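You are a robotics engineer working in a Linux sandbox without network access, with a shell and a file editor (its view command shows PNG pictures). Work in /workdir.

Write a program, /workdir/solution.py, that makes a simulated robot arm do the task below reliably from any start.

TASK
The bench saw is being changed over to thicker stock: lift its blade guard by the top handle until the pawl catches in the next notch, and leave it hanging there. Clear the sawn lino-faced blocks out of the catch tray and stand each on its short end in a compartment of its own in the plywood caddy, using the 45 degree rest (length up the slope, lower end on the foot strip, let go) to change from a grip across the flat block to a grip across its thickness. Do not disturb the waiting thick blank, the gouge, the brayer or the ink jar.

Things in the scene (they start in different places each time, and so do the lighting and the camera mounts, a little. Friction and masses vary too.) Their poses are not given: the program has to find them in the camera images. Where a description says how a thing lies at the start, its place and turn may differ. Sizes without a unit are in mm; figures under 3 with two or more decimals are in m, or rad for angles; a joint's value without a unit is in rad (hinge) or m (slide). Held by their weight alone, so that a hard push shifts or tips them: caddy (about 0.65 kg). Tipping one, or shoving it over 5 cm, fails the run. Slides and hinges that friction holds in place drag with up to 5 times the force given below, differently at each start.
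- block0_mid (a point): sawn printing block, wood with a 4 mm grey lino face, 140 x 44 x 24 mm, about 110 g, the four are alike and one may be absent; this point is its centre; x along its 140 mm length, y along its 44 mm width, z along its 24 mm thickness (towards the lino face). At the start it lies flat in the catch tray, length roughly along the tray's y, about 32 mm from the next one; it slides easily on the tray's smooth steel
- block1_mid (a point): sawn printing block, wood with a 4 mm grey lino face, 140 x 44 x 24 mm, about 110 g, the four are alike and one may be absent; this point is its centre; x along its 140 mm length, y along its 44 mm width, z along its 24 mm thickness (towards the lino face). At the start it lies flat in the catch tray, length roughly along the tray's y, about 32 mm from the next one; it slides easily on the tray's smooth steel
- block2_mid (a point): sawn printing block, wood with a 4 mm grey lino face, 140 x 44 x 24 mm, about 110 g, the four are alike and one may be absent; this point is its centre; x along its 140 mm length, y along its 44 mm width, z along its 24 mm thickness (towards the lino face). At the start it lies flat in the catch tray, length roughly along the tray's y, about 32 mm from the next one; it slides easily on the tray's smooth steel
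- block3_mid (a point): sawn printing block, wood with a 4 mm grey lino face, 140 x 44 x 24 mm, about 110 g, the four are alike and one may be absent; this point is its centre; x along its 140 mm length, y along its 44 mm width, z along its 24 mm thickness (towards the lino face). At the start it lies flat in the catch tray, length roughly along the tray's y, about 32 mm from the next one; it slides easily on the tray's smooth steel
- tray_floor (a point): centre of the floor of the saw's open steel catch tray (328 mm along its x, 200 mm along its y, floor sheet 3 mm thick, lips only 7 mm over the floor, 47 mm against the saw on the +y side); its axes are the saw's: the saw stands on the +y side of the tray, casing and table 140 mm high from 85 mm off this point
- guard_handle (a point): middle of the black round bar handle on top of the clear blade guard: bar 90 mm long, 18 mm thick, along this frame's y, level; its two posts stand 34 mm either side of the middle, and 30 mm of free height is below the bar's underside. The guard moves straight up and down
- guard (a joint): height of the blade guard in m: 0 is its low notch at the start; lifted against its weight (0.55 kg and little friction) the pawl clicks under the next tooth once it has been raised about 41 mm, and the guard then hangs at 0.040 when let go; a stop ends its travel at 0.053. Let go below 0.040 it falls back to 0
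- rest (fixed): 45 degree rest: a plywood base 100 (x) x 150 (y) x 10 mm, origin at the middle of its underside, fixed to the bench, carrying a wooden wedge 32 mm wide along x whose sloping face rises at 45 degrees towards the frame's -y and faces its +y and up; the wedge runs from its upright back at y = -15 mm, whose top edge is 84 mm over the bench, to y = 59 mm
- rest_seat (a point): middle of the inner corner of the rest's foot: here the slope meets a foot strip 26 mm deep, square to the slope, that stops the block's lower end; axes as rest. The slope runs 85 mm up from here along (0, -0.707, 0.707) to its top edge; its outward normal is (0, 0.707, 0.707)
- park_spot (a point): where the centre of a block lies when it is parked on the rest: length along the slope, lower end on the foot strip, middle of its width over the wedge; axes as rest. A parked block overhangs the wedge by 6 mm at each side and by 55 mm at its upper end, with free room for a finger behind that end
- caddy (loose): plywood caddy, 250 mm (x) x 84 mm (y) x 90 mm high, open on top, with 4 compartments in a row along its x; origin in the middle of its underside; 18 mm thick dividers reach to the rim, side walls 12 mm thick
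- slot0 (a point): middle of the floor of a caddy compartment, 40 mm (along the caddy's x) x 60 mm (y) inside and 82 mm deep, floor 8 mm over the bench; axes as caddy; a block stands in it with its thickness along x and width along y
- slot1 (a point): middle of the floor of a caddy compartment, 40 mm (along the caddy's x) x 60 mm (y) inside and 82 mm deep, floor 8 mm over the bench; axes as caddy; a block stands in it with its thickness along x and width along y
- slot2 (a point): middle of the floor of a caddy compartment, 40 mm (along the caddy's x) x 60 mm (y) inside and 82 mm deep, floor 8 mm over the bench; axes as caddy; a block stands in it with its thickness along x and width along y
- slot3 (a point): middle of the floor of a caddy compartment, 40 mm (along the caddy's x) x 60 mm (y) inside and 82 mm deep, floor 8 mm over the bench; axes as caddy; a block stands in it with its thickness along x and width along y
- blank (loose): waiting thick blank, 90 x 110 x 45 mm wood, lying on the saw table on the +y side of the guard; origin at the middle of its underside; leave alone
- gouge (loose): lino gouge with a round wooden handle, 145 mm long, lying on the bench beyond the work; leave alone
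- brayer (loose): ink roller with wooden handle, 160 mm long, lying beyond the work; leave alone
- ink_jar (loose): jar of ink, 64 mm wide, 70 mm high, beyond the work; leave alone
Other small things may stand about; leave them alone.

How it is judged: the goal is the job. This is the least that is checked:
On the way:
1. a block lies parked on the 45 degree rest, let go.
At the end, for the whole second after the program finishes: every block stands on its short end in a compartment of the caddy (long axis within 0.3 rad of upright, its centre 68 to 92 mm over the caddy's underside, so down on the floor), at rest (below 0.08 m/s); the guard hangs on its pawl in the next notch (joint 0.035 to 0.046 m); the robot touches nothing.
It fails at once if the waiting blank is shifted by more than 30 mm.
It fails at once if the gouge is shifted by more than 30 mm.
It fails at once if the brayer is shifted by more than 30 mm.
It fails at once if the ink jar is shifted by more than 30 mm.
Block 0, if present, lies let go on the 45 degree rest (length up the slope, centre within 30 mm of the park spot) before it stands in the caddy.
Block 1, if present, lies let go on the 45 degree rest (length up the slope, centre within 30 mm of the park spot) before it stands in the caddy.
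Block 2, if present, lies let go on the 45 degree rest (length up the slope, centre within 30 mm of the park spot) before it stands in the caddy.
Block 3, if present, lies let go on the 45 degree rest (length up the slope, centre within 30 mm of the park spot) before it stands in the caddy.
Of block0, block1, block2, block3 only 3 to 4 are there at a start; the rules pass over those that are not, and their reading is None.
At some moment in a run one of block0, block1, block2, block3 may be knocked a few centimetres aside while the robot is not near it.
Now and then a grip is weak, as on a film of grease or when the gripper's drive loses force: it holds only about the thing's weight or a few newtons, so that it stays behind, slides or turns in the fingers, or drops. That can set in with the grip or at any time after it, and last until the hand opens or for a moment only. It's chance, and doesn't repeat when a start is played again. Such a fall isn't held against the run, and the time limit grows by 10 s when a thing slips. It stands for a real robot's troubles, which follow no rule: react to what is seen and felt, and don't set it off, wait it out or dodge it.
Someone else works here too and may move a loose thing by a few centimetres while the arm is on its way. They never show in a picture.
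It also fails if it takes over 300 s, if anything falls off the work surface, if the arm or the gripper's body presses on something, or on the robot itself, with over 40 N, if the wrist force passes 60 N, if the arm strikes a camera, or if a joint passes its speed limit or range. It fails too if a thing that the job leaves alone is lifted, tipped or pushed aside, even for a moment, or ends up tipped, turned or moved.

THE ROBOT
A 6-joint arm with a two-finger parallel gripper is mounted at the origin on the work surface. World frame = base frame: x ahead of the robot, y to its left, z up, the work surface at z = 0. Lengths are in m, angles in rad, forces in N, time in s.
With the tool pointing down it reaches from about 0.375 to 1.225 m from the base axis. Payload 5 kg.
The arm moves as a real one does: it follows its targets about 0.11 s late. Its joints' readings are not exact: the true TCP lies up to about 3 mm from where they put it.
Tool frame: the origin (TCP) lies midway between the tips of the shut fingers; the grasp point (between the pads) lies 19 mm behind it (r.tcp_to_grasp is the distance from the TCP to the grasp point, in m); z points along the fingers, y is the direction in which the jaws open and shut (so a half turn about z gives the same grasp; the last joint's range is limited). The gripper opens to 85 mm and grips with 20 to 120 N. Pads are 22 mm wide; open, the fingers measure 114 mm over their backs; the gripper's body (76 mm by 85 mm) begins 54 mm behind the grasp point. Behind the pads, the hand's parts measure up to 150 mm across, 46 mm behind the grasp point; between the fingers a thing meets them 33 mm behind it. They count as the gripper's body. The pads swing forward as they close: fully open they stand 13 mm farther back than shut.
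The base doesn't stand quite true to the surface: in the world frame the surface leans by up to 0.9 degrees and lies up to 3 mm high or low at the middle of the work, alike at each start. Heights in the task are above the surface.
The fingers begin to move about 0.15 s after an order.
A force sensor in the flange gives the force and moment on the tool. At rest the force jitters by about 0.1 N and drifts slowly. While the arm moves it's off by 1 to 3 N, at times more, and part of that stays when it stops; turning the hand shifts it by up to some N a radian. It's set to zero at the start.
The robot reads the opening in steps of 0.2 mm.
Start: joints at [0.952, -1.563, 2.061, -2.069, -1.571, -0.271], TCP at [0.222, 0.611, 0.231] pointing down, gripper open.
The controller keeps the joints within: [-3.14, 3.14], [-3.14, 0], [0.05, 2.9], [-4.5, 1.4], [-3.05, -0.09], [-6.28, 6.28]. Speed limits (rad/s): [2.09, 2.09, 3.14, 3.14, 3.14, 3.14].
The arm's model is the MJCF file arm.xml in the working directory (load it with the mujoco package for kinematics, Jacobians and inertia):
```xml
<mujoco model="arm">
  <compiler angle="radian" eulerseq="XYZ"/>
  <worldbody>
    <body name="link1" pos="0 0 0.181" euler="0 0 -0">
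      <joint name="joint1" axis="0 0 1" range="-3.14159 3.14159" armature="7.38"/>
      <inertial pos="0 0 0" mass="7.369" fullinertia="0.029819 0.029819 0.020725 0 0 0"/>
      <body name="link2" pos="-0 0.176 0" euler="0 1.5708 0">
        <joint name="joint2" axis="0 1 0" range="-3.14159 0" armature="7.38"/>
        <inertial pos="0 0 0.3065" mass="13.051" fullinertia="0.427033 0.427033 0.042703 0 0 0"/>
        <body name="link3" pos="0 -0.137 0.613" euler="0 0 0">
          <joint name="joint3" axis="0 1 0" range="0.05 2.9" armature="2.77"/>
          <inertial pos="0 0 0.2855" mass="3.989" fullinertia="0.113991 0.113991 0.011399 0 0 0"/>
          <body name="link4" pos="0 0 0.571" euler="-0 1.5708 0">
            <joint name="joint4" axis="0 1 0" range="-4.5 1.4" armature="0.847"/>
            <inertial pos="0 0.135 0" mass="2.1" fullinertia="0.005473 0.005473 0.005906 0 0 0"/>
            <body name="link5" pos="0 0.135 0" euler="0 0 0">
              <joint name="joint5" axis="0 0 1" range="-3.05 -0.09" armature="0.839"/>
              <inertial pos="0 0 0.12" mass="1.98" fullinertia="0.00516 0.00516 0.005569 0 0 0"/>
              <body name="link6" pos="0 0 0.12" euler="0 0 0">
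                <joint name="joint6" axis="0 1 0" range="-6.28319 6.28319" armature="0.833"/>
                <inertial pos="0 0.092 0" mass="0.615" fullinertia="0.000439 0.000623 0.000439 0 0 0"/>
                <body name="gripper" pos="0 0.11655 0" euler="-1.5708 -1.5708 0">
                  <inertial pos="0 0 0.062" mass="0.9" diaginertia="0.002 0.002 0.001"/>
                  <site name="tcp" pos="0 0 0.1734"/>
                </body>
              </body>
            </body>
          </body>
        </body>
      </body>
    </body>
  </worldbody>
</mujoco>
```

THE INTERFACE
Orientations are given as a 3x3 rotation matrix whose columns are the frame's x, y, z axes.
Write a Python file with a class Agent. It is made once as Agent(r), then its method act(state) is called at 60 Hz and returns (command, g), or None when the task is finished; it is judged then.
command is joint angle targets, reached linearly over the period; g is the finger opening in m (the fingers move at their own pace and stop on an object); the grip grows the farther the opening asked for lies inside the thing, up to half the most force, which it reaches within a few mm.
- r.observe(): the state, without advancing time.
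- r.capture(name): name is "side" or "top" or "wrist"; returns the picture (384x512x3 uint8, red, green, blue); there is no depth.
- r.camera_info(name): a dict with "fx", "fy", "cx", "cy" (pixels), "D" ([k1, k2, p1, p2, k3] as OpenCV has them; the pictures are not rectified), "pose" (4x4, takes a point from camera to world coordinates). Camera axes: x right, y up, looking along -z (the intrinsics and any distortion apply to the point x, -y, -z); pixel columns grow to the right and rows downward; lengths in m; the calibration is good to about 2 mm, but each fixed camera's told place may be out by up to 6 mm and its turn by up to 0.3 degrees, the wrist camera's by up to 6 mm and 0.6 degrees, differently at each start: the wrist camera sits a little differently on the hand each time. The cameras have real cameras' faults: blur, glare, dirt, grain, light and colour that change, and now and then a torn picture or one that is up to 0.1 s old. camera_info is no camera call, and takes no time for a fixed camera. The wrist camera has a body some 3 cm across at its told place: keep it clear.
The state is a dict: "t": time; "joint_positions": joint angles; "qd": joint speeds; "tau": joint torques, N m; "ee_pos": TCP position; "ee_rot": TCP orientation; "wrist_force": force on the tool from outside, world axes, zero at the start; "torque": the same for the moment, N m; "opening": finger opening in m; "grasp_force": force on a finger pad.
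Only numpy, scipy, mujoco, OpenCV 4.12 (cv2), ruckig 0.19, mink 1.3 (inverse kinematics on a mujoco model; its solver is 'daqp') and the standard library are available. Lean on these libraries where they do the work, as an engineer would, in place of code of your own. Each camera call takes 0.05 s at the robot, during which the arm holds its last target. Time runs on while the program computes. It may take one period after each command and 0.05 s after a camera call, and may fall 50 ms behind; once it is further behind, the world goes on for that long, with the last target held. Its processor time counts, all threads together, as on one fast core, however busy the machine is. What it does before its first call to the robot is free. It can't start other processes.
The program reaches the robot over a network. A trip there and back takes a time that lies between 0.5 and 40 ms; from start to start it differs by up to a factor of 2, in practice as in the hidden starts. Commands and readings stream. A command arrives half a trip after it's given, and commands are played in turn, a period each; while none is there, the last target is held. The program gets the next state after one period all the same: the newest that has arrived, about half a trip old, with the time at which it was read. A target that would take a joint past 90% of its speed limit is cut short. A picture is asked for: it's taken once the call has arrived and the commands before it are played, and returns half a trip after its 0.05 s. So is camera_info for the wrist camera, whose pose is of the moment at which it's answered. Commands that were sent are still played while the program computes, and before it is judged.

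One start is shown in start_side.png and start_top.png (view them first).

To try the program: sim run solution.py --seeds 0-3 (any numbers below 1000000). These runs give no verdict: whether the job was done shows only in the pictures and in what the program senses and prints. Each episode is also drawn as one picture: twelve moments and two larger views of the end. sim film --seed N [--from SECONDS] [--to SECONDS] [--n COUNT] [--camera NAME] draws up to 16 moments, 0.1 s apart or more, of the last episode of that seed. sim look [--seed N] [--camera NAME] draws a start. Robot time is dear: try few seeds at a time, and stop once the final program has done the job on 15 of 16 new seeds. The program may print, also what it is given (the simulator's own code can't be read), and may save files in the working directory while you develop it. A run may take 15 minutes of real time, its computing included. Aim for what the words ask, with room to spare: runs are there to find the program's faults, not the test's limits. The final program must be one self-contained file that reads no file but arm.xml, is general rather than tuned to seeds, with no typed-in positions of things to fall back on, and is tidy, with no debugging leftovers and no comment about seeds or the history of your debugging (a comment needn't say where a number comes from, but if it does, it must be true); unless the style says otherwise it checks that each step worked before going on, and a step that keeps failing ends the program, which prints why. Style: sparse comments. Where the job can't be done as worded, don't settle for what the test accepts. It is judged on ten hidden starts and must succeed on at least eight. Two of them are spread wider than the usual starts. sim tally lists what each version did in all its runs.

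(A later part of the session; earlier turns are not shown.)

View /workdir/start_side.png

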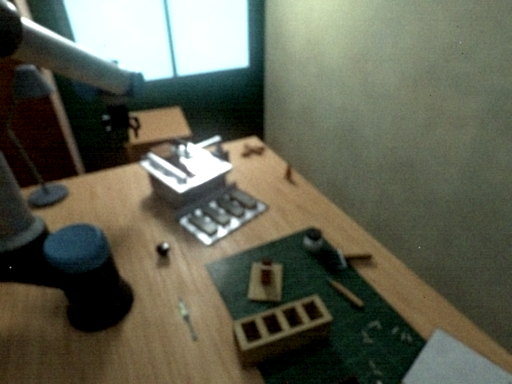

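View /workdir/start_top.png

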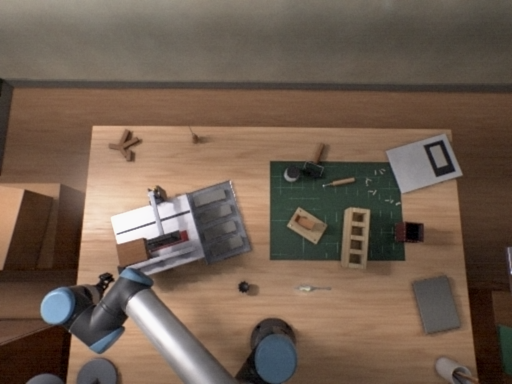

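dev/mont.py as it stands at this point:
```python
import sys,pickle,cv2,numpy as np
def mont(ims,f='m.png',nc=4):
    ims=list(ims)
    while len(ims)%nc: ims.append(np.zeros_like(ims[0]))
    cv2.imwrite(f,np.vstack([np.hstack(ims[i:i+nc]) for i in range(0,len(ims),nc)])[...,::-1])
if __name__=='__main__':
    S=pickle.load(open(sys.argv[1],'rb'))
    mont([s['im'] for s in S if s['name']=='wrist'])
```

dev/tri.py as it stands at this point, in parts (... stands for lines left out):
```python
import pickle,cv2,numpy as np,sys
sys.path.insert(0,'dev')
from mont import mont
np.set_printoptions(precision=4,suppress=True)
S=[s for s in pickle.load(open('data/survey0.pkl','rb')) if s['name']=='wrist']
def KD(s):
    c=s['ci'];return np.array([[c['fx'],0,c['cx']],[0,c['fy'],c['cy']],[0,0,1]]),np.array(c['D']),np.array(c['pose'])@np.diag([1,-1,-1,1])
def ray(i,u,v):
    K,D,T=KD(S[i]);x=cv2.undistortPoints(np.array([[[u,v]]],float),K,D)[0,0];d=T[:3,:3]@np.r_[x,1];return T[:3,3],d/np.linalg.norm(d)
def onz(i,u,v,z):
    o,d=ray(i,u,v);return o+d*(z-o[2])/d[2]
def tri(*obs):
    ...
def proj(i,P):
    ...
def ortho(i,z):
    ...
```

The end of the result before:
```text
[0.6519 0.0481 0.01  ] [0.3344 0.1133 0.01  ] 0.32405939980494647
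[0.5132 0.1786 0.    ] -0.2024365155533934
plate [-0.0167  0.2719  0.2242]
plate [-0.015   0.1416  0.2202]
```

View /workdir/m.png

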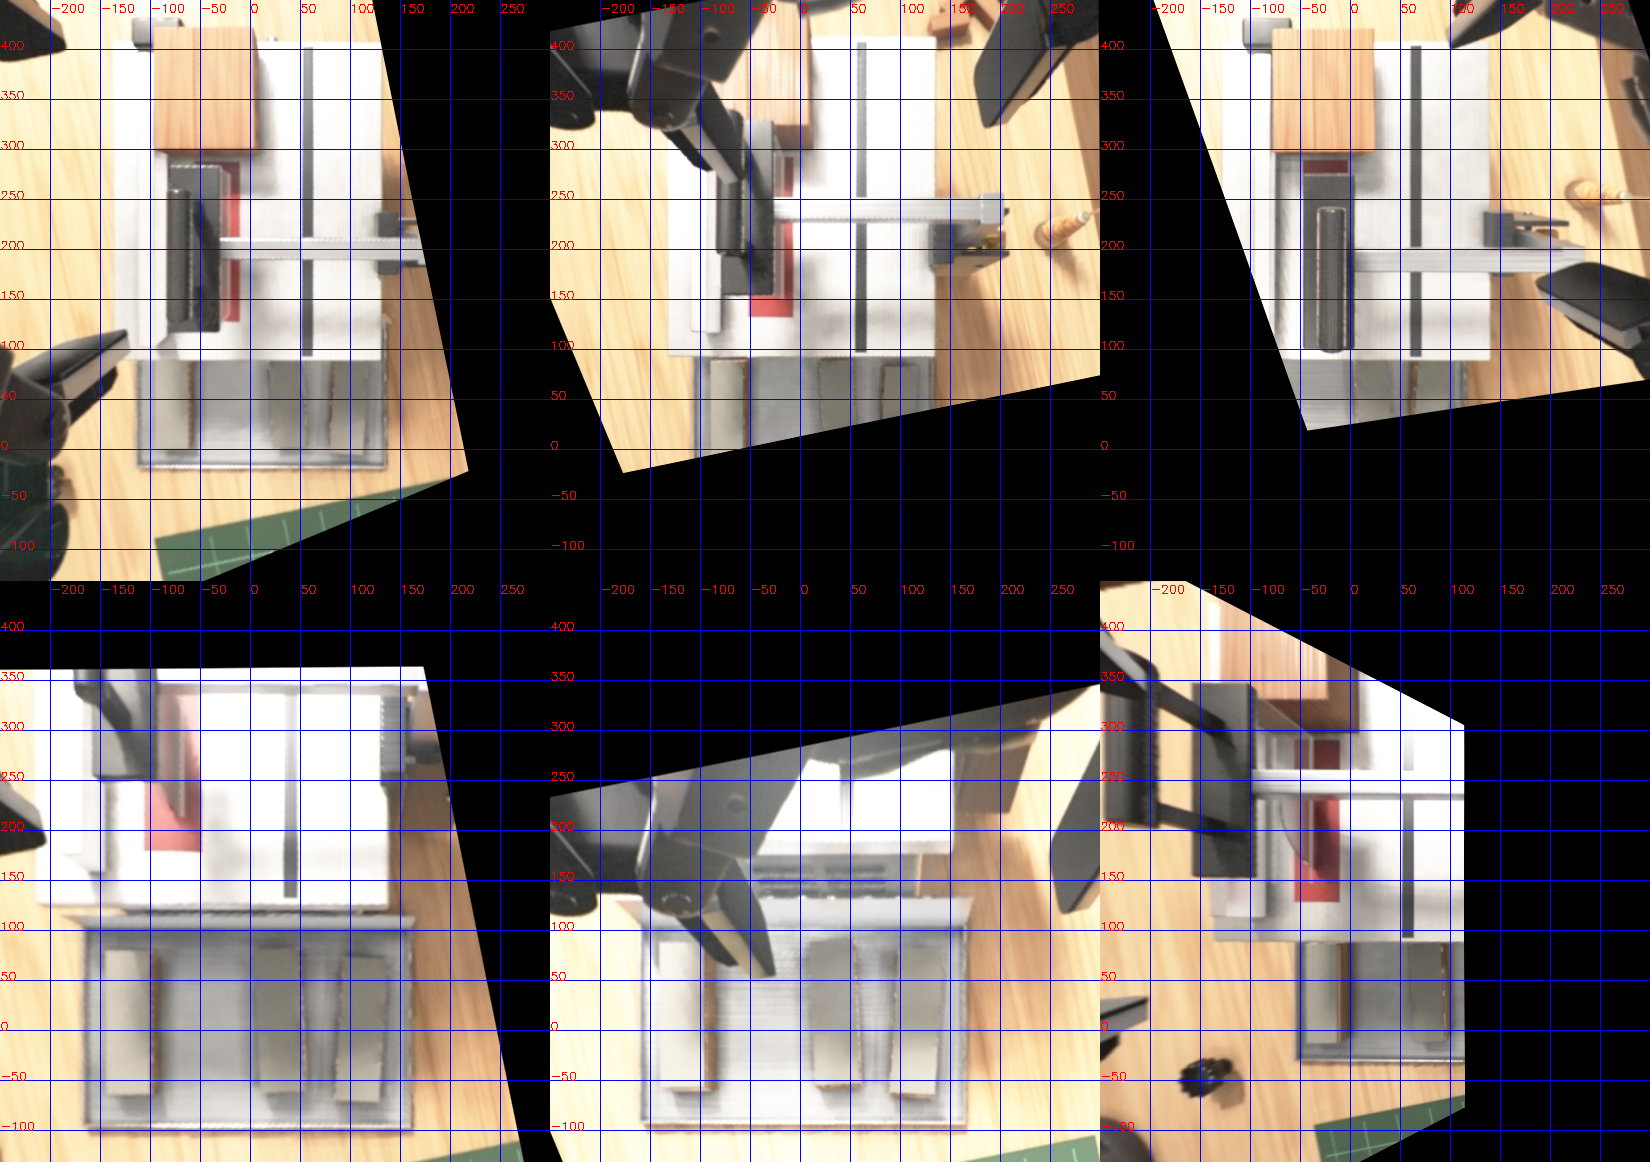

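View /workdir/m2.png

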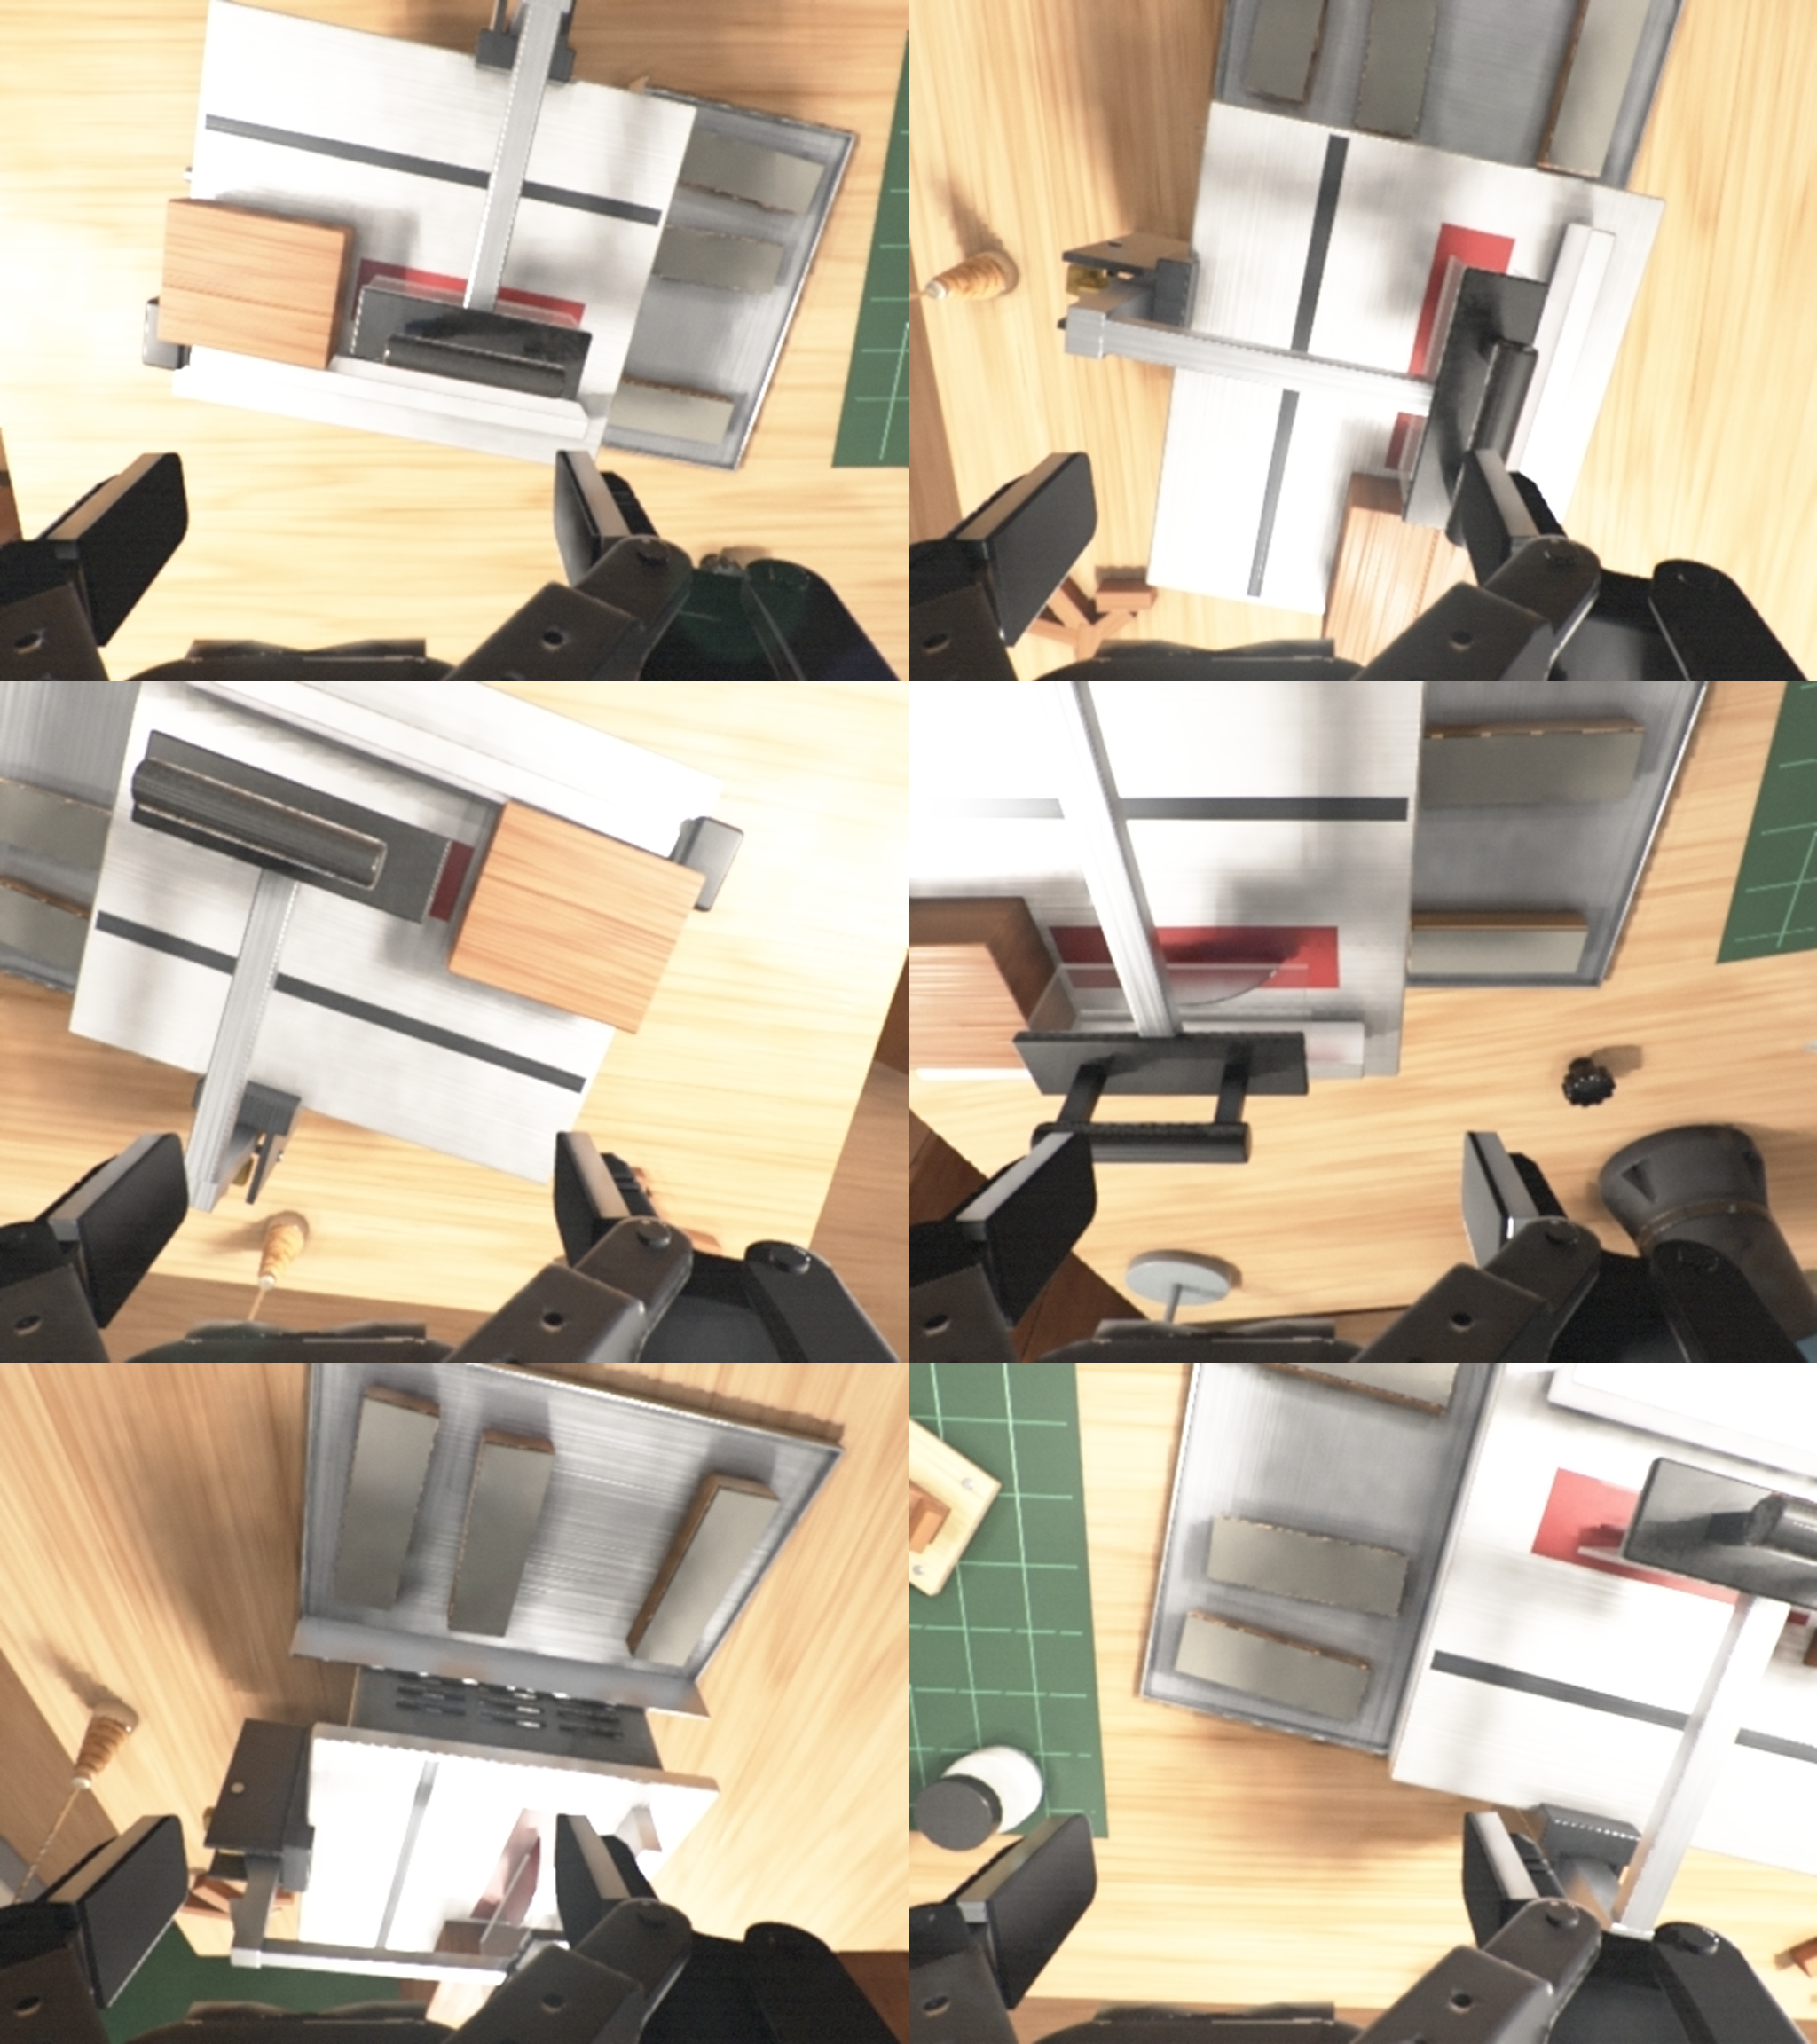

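```bash
cd /workdir; cat > dev/p1.py <<'E'
"""Raise the saw's guard, then move each block from the tray, by way of the rest, into the caddy.

Things are found by matching edge models to the pictures. A MuJoCo copy of the scene says which
edges a camera can see and which moves are clear.
"""
import itertools

import cv2
import mink
import mujoco
import numpy as np
from ruckig import InputParameter, Ruckig, Trajectory
from scipy.optimize import least_squares
from scipy.spatial.transform import Rotation

cv2.setNumThreads(1)
inv, norm = np.linalg.inv, np.linalg.norm
MM = 1e-3
DT = 1 / 60
X, Y, Z = np.eye(3)
OPEN = 0.085


# ---------------------------------------------------------------- frames

def frame(p=(0, 0, 0), R=np.eye(3)):
    T = np.eye(4)
    T[:3, :3], T[:3, 3] = R, p
    return T


def shift(x=0.0, y=0.0, z=0.0):
    return frame((x, y, z))


def turn(axis, angle):
    return frame(R=cv2.Rodrigues(axis * angle)[0])


def nudge(v):
    return frame(v[:3], cv2.Rodrigues(np.asarray(v[3:], float))[0])


def aimed(p, z, x):
    """Frame at p with the given z axis and its x axis as near to x as can be."""
    z = z / norm(z)
    x = x - z * (x @ z)
    x = x / norm(x)
    return frame(p, np.c_[x, np.cross(z, x), z])


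def apply(T, points):
    return np.asarray(points) @ T[:3, :3].T + T[:3, 3]


def rotvec(A, B):
    return Rotation.from_matrix(A[:3, :3].T @ B[:3, :3]).as_rotvec()


def blend(A, B, u):
    return frame(A[:3, 3] + u * (B[:3, 3] - A[:3, 3]), A[:3, :3] @ cv2.Rodrigues(u * rotvec(A, B))[0])


def quat(T):
    return Rotation.from_matrix(T[:3, :3]).as_quat(scalar_first=True)


# ---------------------------------------------------------------- shapes (mm, in each thing's own frame)

def loop(*corners):
    return list(zip(corners, corners[1:] + corners[:1]))


def rect(x0, x1, y0, y1, z):
    return loop((x0, y0, z), (x1, y0, z), (x1, y1, z), (x0, y1, z))


def cage(x0, x1, y0, y1, z0, z1):
    posts = [((x, y, z0), (x, y, z1)) for x in (x0, x1) for y in (y0, y1)]
    return rect(x0, x1, y0, y1, z0) + rect(x0, x1, y0, y1, z1) + posts


def box(x0, x1, y0, y1, z0, z1):
    return list(itertools.product((x0, x1), (y0, y1), (z0, z1)))


def prism(half_width, *outline):
    return [(x, y, z) for x in (-half_width, half_width) for y, z in outline]


class Shape:
    """Convex solids, and points sampled along the edges that show in a picture."""

    def __init__(self, solids, edges, step=8.0):
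        self.solids = [np.array(s, float) * MM for s in solids]
        points, along, index = [], [], []
        for i, (a, b) in enumerate(np.array(edges, float)):
            n = max(2, round(norm(b - a) / step))
            points += [a + (b - a) * (k + 1) / (n + 1) for k in range(n)]
            along += [(b - a) / norm(b - a)] * n
            index += [i] * n
        self.points, self.along, self.index = np.array(points) * MM, np.array(along), np.array(index)


SLOT_X = (-87, -29, 29, 87)
WEDGE = (-15, 10), (-15, 84), (59, 10)
FOOT = (45.1, 23.9), (63.5, 42.3), (69.2, 36.6), (50.8, 18.2)

BLOCK = Shape([box(-70, 70, -22, 22, -12, 12)], cage(-70, 70, -22, 22, -12, 12), 5)
CADDY = Shape(
    [box(-125, 125, -42, 42, 0, 8), box(-125, 125, -42, -30, 0, 90), box(-125, 125, 30, 42, 0, 90)]
    + [box(x - 9, x + 9, -30, 30, 0, 90) for x in (-116, -58, 0, 58, 116)],
    cage(-125, 125, -42, 42, 0, 90) + [e for x in SLOT_X for e in rect(x - 20, x + 20, -30, 30, 90)])
REST = Shape(
    [box(-50, 50, -75, 75, 0, 10), prism(16, *WEDGE), prism(16, *FOOT)],
    rect(-50, 50, -75, 75, 10) + rect(-50, 50, -75, 75, 0)
    + [e for x in (-16, 16) for e in loop(*[(x, *p) for p in WEDGE]) + loop(*[(x, *p) for p in FOOT])]
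    + [((-16, *p), (16, *p)) for p in WEDGE[:2] + FOOT[:3]], 5)
# The sizes of the saw and guard that the task leaves out were measured in wrist pictures.
SAW = Shape(
    [box(-166, 166, -102, 102, 0, 3), box(-166, 166, -102, -100, 0, 10), box(-166, 166, 100, 102, 0, 50),
     box(-166, -164, -102, 102, 0, 10), box(164, 166, -102, 102, 0, 10),
     box(-120, 120, 102, 395, 0, 130), box(-135, 135, 85, 405, 128, 140),
     box(135, 185, 178, 232, 0, 215), box(-102, -80, 108, 425, 140, 165), box(-82, 12, 285, 405, 140, 185)],
    rect(-165, 165, -101, 101, 10) + rect(-135, 135, 85, 405, 140) + rect(55, 65, 90, 400, 140)
    + rect(-57, -13, 125, 285, 140), 12)
GUARD = Shape(
    [box(-19, 19, -65, 65, -44, -39), box(-9, 9, -45, 45, -9, 9), box(-5, 5, -39, -29, -39, 0),
     box(-5, 5, 29, 39, -39, 0), box(19, 205, -9, 9, -52, -36)],
    cage(-19, 19, -65, 65, -44, -39), 5)
HANDLE = shift(-0.035, 0.205, 0.261)


def tip_z(opening):
    """Where the finger tips are along the tool's z: they swing back as the hand opens."""
    return np.sqrt(0.0575 ** 2 - (opening / 2 - 0.0057) ** 2) - 0.0572


def pads(opening):
    w, z = opening / 2 / MM, tip_z(opening) / MM
    edges = []
    for s in (-1, 1):
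        edges += [((-8, s * w, z), (8, s * w, z)), ((11, s * (w + 1), z), (11, s * (w + 6), z)),
                  ((11, s * (w + 7), z - 2), (11, s * (w + 7), z - 14)),
                  ((-11, s * w, z - 4), (-11, s * w, z - 25))]
    return Shape([], edges, 2)


class Thing:
    """A shape at a pose: in the world, or in the tool's frame when it is in the hand."""

    def __init__(self, shape, pose=None, in_hand=False):
        self.shape, self.pose, self.in_hand = shape, pose, in_hand


# ---------------------------------------------------------------- scene

class Scene:
    """Kinematics, clearances and lines of sight."""
    LINKS = {"link2": (0.075, (0, 0, 0, 0, 0, 0.613)), "link3": (0.055, (0, 0, 0, 0, 0, 0.571)),
             "link4": (0.05, (0, 0, 0, 0, 0.135, 0)), "link5": (0.05, (0, 0, -0.02, 0, 0, 0.12)),
             "link6": (0.048, (0, -0.02, 0, 0, 0.1, 0))}
    # centre and half size of the parts of a finger, from the inner edge of its tip
    FINGER = [((0, 4, -19), (11, 4, 19)), ((0, 7.5, -30), (12, 7.5, 14)), ((0, 16, -72), (20, 17, 33))]
    TCP = 0.1734
    FAR = shift(z=-9.0)

    def __init__(self, things):
        self.things = things
        spec = mujoco.MjSpec.from_file("arm.xml")
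        kind = mujoco.mjtGeom
        robot = dict(contype=1, conaffinity=0, margin=0.04)
        world = dict(contype=0, conaffinity=1)
        for name, (radius, ends) in self.LINKS.items():
            spec.body(name).add_geom(type=kind.mjGEOM_CAPSULE, size=[radius, 0, 0], fromto=ends, group=1, **robot)
        hand = spec.body("gripper")
        hand.add_geom(type=kind.mjGEOM_BOX, size=[0.038, 0.043, 0.05], pos=[0, 0, 0.05], **robot)
        hand.add_geom(name="camera", type=kind.mjGEOM_SPHERE, size=[0.026, 0, 0], group=1, **robot)
        hand.add_geom(name="held", type=kind.mjGEOM_BOX, size=BLOCK.solids[0].max(0), **robot)
        for side, (i, (_, half)) in itertools.product((-1, 1), enumerate(self.FINGER)):
            hand.add_geom(name=f"finger{side}{i}", type=kind.mjGEOM_BOX, size=np.array(half) * MM, **robot)
        for i, thing in enumerate(things):
            body = spec.worldbody.add_body(name=f"thing{i}", mocap=True)
            for k, solid in enumerate(thing.shape.solids):
                spec.add_mesh(name=f"solid{i}_{k}", uservert=solid.ravel())
                body.add_geom(type=kind.mjGEOM_MESH, meshname=f"solid{i}_{k}", **world)
        self.model = spec.compile()
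        self.model.opt.disableflags |= mujoco.mjtDisableBit.mjDSBL_MIDPHASE
        self.model.geom_sameframe[:] = 0
        self.data = mujoco.MjData(self.model)
        self.arm = mink.Configuration(mujoco.MjModel.from_xml_path("arm.xml"))
        self.task = mink.FrameTask("tcp", "site", position_cost=1.0, orientation_cost=0.5)
        self.limits = [mink.ConfigurationLimit(self.arm.model)]
        self.mount = np.eye(4)
        self.bench = np.eye(4)

    def fk(self, q):
        self.arm.update(q)
        return self.arm.get_transform_frame_to_world("tcp", "site").as_matrix()

    def ik(self, T, q):
        """Joint angles near q that put the tool at T, or None."""
        self.arm.update(q)
        self.task.set_target(mink.SE3.from_matrix(T))
        for _ in range(25):
            step = mink.solve_ik(self.arm, [self.task], 1.0, "daqp", 1e-6, limits=self.limits)
            self.arm.integrate_inplace(step / max(1.0, 2 * norm(step)), 1.0)
            if norm(step) < 3e-3:
                return self.arm.q.copy() if norm(self.task.compute_error(self.arm)) < 1e-3 else None
        return None

    def arrange(self, opening, without=()):
        m, d = self.model, self.data
        to_hand = shift(z=self.TCP)
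        held = self.FAR
        for i, thing in enumerate(self.things):
            T = self.FAR if thing.pose is None or thing in without else thing.pose
            if thing.in_hand:
                held, T = T, self.FAR
            d.mocap_pos[i], d.mocap_quat[i] = T[:3, 3], quat(T)
        m.geom("held").pos, m.geom("held").quat = (to_hand @ held)[:3, 3], quat(held)
        m.geom("camera").pos = (to_hand @ self.mount)[:3, 3]
        for side, (i, (centre, _)) in itertools.product((-1, 1), enumerate(self.FINGER)):
            m.geom(f"finger{side}{i}").pos = (0, side * (opening / 2 + centre[1] * MM),
                                              self.TCP + tip_z(opening) + centre[2] * MM)

    def pose_arm(self, q):
        self.data.qpos[:] = q
        mujoco.mj_kinematics(self.model, self.data)

    def clearance(self, q):
        self.pose_arm(q)
        mujoco.mj_collision(self.model, self.data)
        return self.data.contact.dist.min(initial=0.04)

    def in_sight(self, eye, points):
        rays = points - eye
        reach = norm(rays, axis=1)
        hit, distance = np.zeros(len(rays), np.int32), np.zeros(len(rays))
        mujoco.mj_multiRay(self.model, self.data, eye, (rays / reach[:, None]).ravel(),
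                           np.array([1, 0, 0, 0, 0, 0], np.uint8), True, -1, hit, distance, None, len(rays), 3.0)
        return (hit < 0) | (distance > reach - 0.002)


# ---------------------------------------------------------------- vision

def sample(image, uv):
    flat = uv.reshape(len(uv), -1, 2).astype(np.float32)
    out = cv2.remap(image, flat, None, cv2.INTER_LINEAR, borderMode=cv2.BORDER_REPLICATE)
    return out.reshape(*uv.shape[:-1], -1)


class View:
    """A rectified picture. Wrist pictures carry the arm's state, the others their camera's pose."""
    FLIP = np.diag([1.0, -1, -1, 1])

    def __init__(self, pictures, info, state=None):
        self.K = np.array([[info["fx"], 0, info["cx"]], [0, info["fy"], info["cy"]], [0, 0, 1]])
        self.rgb = cv2.undistort(np.median(pictures, axis=0).astype(np.float32) / 255, self.K, np.array(info["D"]))
        self.lab = cv2.GaussianBlur(cv2.cvtColor(self.rgb, cv2.COLOR_RGB2Lab), (0, 0), 0.6) * np.float32([1, 2, 2])
        self.told = np.array(info["pose"]) @ self.FLIP
        self.state = state
        self.tool = frame(state["ee_pos"], state["ee_rot"]) if state else None

    def camera(self, mount):
        return self.tool @ mount if self.state else self.told

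    def project(self, points):
        h = points @ self.K.T
        return h[:, :2] / np.maximum(h[:, 2:], 1e-3)

    def covers(self, uv, border):
        return np.all((uv > border) & (uv < np.array(self.lab.shape[1::-1]) - 1 - border), axis=-1)


class Vision:
    def __init__(self, scene):
        self.scene = scene

    def seen_from(self, view, thing, pose=None, mount=None):
        """The thing's pose in the camera's frame."""
        pose = thing.pose if pose is None else pose
        mount = self.scene.mount if mount is None else mount
        return inv(mount if thing.in_hand else view.camera(mount)) @ pose

    def unhidden(self, view, points):
        scene = self.scene
        scene.arrange(view.state["opening"] if view.state else OPEN)
        scene.pose_arm(view.state["joint_positions"] if view.state else np.zeros(6))
        camera = view.camera(scene.mount)
        return scene.in_sight(camera[:3, 3].copy(), apply(camera, points))

    def profiles(self, view, thing, radius):
        """Colour contrast across each visible edge point, at half-pixel offsets up to the radius."""
        T = self.seen_from(view, thing)
        points = apply(T, thing.shape.points)
        uv = view.project(points)
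        along = view.project(points + MM * thing.shape.along @ T[:3, :3].T) - uv
        length = norm(along, axis=1)
        keep = view.covers(uv, 4) & (length > 0.25 * MM * view.K[0, 0] / norm(points, axis=1))
        if keep.any() and thing.shape.solids:
            keep[keep] = self.unhidden(view, points[keep])
        if keep.sum() < 4:
            return None
        uv, along = uv[keep], along[keep] / length[keep, None]
        across = along[:, ::-1] * (1, -1)
        offsets = np.arange(-radius - 1, radius + 1.1, 0.5)
        grid = (uv[:, None, None] + offsets[:, None, None] * across[:, None, None]
                + np.linspace(-3, 3, 5)[:, None] * along[:, None, None])
        colour = sample(view.lab, grid)
        steps = colour[:, 4:] - colour[:, :-4]
        contrast = np.maximum(norm(steps.mean(2), axis=-1) - norm(steps.std(2), axis=-1), 0)
        return np.flatnonzero(keep), uv, across, offsets[2:-2], contrast

    def match(self, view, thing, radius):
        """For each visible edge point, the line in the picture on which it belongs, and a weight."""
        found = self.profiles(view, thing, radius + 1)
        if found is None:
            return None
        which, uv, across, offsets, c = found
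        left, mid, right = c[:, :-2], c[:, 1:-1], c[:, 2:]
        merit = mid / (mid + 8) * np.exp(-0.5 * (offsets[1:-1] / (0.7 * radius)) ** 2)
        merit *= (mid >= left) & (mid > right)
        k = merit.argmax(1)
        left, mid, right, merit = (a[np.arange(len(k)), k] for a in (left, mid, right, merit))
        offset = offsets[1:-1][k] + np.clip(0.25 * (right - left) / (np.abs(2 * mid - left - right) + 1e-6), -0.25, 0.25)
        weight = (merit > 0) * mid / (mid + 8)
        return thing.shape.points[which], across, np.sum(across * uv, axis=1) + offset, weight

    def support(self, views, thing):
        """Share of the thing's visible edge points that lie on an edge in the pictures."""
        hits = []
        for view in views:
            found = self.profiles(view, thing, 3)
            if found is not None:
                c = found[-1]
                near = c[:, 4:-4].max(1)
                hits.append(near ** 2 / (near ** 2 + 3.0 ** 2 + (0.5 * c[:, [0, -1]].min(1) + 0.15 * c.max(1)) ** 2))
        return float(np.concatenate(hits).mean()) if hits else 0.0

    def solve(self, views, things, sigma, unpack, radii):
        """Fit parameters of the given spread; unpack turns them into the things' poses and the camera mount."""
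        x = np.zeros(len(sigma))
        for radius in radii:
            matches = [(view, i, m) for view in views for i, thing in enumerate(things)
                       if (m := self.match(view, thing, radius)) is not None]
            scale = max(0.6, radius / 4)

            def residuals(x):
                poses, mount = unpack(x * sigma)
                out = [x]
                for view, i, (points, across, target, weight) in matches:
                    uv = view.project(apply(self.seen_from(view, things[i], poses[i], mount), points))
                    e = np.sum(uv * across, axis=1) - target
                    out.append(0.5 * weight * e / (1 + (e / scale) ** 2) ** 0.35)
                return np.concatenate(out)

            x = least_squares(residuals, x, method="trf", max_nfev=4).x
            poses, self.scene.mount = unpack(x * sigma)
            for thing, pose in zip(things, poses):
                thing.pose = pose

    def fit(self, views, thing, sigma, radii=(6, 4, 2.5, 2)):
        """Refine a pose. sigma: how far it may move along and turn about each of its own axes."""
        start, mount = thing.pose, self.scene.mount
        free = np.flatnonzero(sigma)
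        self.solve(views, [thing], np.array(sigma)[free],
                   lambda v: ([start @ nudge(np.eye(6)[:, free] @ v)], mount), radii)
        return self.support(views, thing)

    def calibrate(self, views, things):
        """Fit the wrist camera's mount and the bench's plane together with the things that stand on it."""
        scene = self.scene
        bench, mount = scene.bench, scene.mount
        places = [inv(bench) @ thing.pose for thing in things]
        fingers = Thing(pads(views[0].state["opening"]), np.eye(4), in_hand=True)

        def unpack(v):
            scene.bench = bench @ shift(0.6) @ nudge([0, 0, *v[6:9], 0]) @ shift(-0.6)
            poses = [scene.bench @ place @ nudge([x, y, 0, 0, 0, yaw])
                     for place, (x, y, yaw) in zip(places, v[9:].reshape(-1, 3))]
            return poses + [np.eye(4)], mount @ nudge(v[:6])

        sigma = np.r_[[0.004] * 3, [0.007] * 3, 0.003, 0.01, 0.01, [0.02, 0.02, 0.1] * len(things)]
        self.solve(views, things + [fingers], sigma, unpack, (14, 9, 6, 4, 2.5, 2))

    def edge_field(self, view, corner, size, cell):
        """Edge directions (as doubled angles) on a grid in the x-y plane of the frame at its corner."""
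        T = inv(view.camera(self.scene.mount)) @ corner
        H = view.K @ np.c_[T[:3, :2] * cell, T[:3, 3]]
        flags = cv2.INTER_LINEAR | cv2.WARP_INVERSE_MAP
        centre = apply(T, [size[0] * cell / 2, size[1] * cell / 2, 0])
        blur = max(0.3, 0.5 * cell * view.K[0, 0] / norm(centre))
        flat = cv2.warpPerspective(cv2.GaussianBlur(view.lab, (0, 0), blur), H, size, flags=flags)
        mask = np.zeros(view.lab.shape[:2], np.float32)
        mask[4:300 if view.state else -4, 4:-4] = 1
        mask = cv2.erode(cv2.warpPerspective(mask, H, size, flags=flags), None)
        gx, gy = (cv2.Sobel(flat, -1, *d, scale=0.25) for d in ((1, 0), (0, 1)))
        energy = (gx * gx + gy * gy).sum(2)
        field = np.dstack([(gy * gy - gx * gx).sum(2), -2 * (gx * gy).sum(2)])
        field *= (mask / (0.5 * energy + 0.5 * cv2.GaussianBlur(energy, (0, 0), 1.5) + 4.0 ** 2))[..., None]
        return cv2.GaussianBlur(field, (0, 0), 0.6)

    def search(self, views, shape, lie, centre, reach, cell, yaws, count):
        """Best places near the centre for a shape in a given lie, matched by its level upper edges."""
        points, along = apply(lie, shape.points), shape.along @ lie[:3, :3].T
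        heights = np.where(np.abs(along[:, 2]) < 0.01, points[:, 2].round(4), np.nan)
        levels = [z for z in np.unique(heights) if z > points[:, 2].min() + MM or shape is SAW and z > 0]
        half = int(norm(points[:, :2], axis=1).max() / cell) + 2
        steps = (np.array(reach) / cell).astype(int)
        origin = self.scene.bench @ shift(*(apply(inv(self.scene.bench), centre)[:2] - steps * cell))
        size = tuple(int(n) for n in 2 * (steps + half) + 1)
        fields = [sum(self.edge_field(view, origin @ shift(-half * cell, -half * cell, z), size, cell)
                      for view in views) / len(views) for z in levels]
        scores = []
        for yaw in yaws:
            cells = np.rint(apply(turn(Z, yaw), points)[:, :2] / cell).astype(int) + half
            angle = 2 * (np.arctan2(along[:, 1], along[:, 0]) + yaw)
            score = np.zeros(2 * steps[::-1] + 1, np.float32)
            for z, field in zip(levels, fields):
                for a in np.unique(angle[heights == z].round(3)):
                    response = field @ np.float32([np.cos(a), np.sin(a)])
                    for u, v in cells[(heights == z) & (angle.round(3) == a)]:
                        score += response[v:v + score.shape[0], u:u + score.shape[1]]
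            scores.append(score / np.isin(heights, levels).sum())
        best, best_yaw = np.max(scores, axis=0), np.argmax(scores, axis=0)
        found = []
        for _ in range(count):
            _, value, _, (u, v) = cv2.minMaxLoc(best)
            found.append((value, origin @ shift(u * cell, v * cell) @ turn(Z, yaws[best_yaw[v, u]]) @ lie))
            cv2.circle(best, (u, v), int(half / 4), -1.0, -1)
        return found
E
cat > dev/util.py <<'E'
import sys,pickle,time
sys.path.insert(0,'dev')
from mont import mont
import numpy as np,cv2
np.set_printoptions(precision=4,suppress=True,linewidth=200)
def draw(V,view,things,k=2,col=(255,0,0)):
    from p1 import apply
    im=cv2.resize((np.clip(view.rgb,0,1)*255).astype('u1'),None,fx=k,fy=k,interpolation=cv2.INTER_CUBIC)
    for t in things:
        if t.pose is None: continue
        f=V.profiles(view,t,2)
        if f is None: continue
        for u in f[1]: cv2.circle(im,tuple(np.rint((u+.5)*k-.5).astype(int).tolist()),1,col,-1)
    return im
def xyy(T): return np.r_[T[:3,3],np.arctan2(T[1,0],T[0,0])]
E
cat > dev/t1.py <<'E'
from util import *
from p1 import *
S=pickle.load(open('data/survey0.pkl','rb'))
saw,rest,caddy,guard=Thing(SAW),Thing(REST),Thing(CADDY),Thing(GUARD)
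sc=Scene([saw,rest,caddy,guard]);V=Vision(sc)
top=View([S[0]['im'],S[1]['im']],S[0]['ci'])
W=[View([s['im']],s['ci'],s['st']) for s in S if s['name']=='wrist']
sc.mount=inv(W[0].tool)@W[0].told;m0=sc.mount
for t,n in ((saw,120),(rest,48),(caddy,72)):
    t0=time.time()
    f=V.search([top],t.shape,np.eye(4),[0.6,0,0],(0.3,0.6),0.005,np.arange(n)*2*np.pi/n,4)
    print(time.time()-t0,[(round(a,2),xyy(T)) for a,T in f]);t.pose=f[0][1]
    print(V.fit([top],t,[.02,.02,0,0,0,.1],(3,2)),xyy(t.pose))
cv2.imwrite('m2.png',draw(V,top,[saw,rest,caddy],3)[...,::-1])
for f in (0,np.pi):
    p=rest.pose;rest.pose=p@turn(Z,f);print(V.fit(W,rest,[.02,.02,0,0,0,.1],(10,6,3,2)),xyy(rest.pose))
if xyy(rest.pose)[3]**2>3: rest.pose=rest.pose@turn(Z,np.pi)
guard.pose=saw.pose@HANDLE
t0=time.time();V.calibrate(W,[saw,rest,caddy]);print(time.time()-t0)
D=inv(m0)@sc.mount;print(D[:3,3],rotvec(np.eye(4),D),sc.bench,[V.support(W,t) for t in (saw,rest,caddy)])
guard.pose=saw.pose@HANDLE
print(V.fit(W,guard,[.01,.01,.01,0,0,0]),(inv(saw.pose)@guard.pose)[:3,3])
fing=Thing(pads(0.0854),np.eye(4),True)
mont([draw(V,W[i],[saw,rest,caddy,guard,fing]) for i in (0,4,5,7,11,13)],nc=2)
E
python3 dev/t1.py
```

View /workdir/m.png

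```text
1.4537465572357178 [(0.81, array([ 0.52  ,  0.185 ,  0.    , -0.2094])), (0.34, array([ 0.385 ,  0.21  ,  0.    , -0.2094])), (0.32, array([ 0.625 , -0.395 ,  0.    , -2.8274])), (0.3, array([ 0.495 , -0.01  ,  0.    , -0.1571]))]
0.826762855052948 [ 0.5212  0.1825  0.     -0.2028]
0.3727078437805176 [(0.83, array([ 0.505 , -0.13  ,  0.    , -0.6545])), (0.55, array([ 0.465 , -0.44  ,  0.    , -1.8326])), (0.51, array([ 0.35  , -0.4   ,  0.    , -1.8326])), (0.49, array([ 0.41  , -0.42  ,  0.    , -1.8326]))]
0.8758714199066162 [ 0.5046 -0.1321  0.     -0.6138]
0.41647982597351074 [(0.71, array([ 0.405 , -0.4   ,  0.    , -0.2618])), (0.51, array([ 0.46  , -0.42  ,  0.    , -0.2618])), (0.5, array([ 0.35  , -0.385 ,  0.    ,  2.8798])), (0.47, array([0.685, 0.455, 0.   , 1.309]))]
0.7363144159317017 [ 0.4038 -0.4027  0.     -0.2938]
0.793260931968689 [ 0.4977 -0.1304  0.     -0.6347]
0.619774341583252 [ 0.4966 -0.1303  0.      2.5181]
4.054996728897095
[-0.0034 -0.003   0.0021] [0.0044 0.0096 0.0003] [[ 1.      0.     -0.0013  0.    ]
 [ 0.      1.      0.0039 -0.    ]
 [ 0.0013 -0.0039  1.     -0.0029]
 [ 0.      0.      0.      1.    ]] [0.8440977931022644, 0.889838457107544, 0.8335381150245667]
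0.8994195461273193 [-0.0295  0.2029  0.2677]
```

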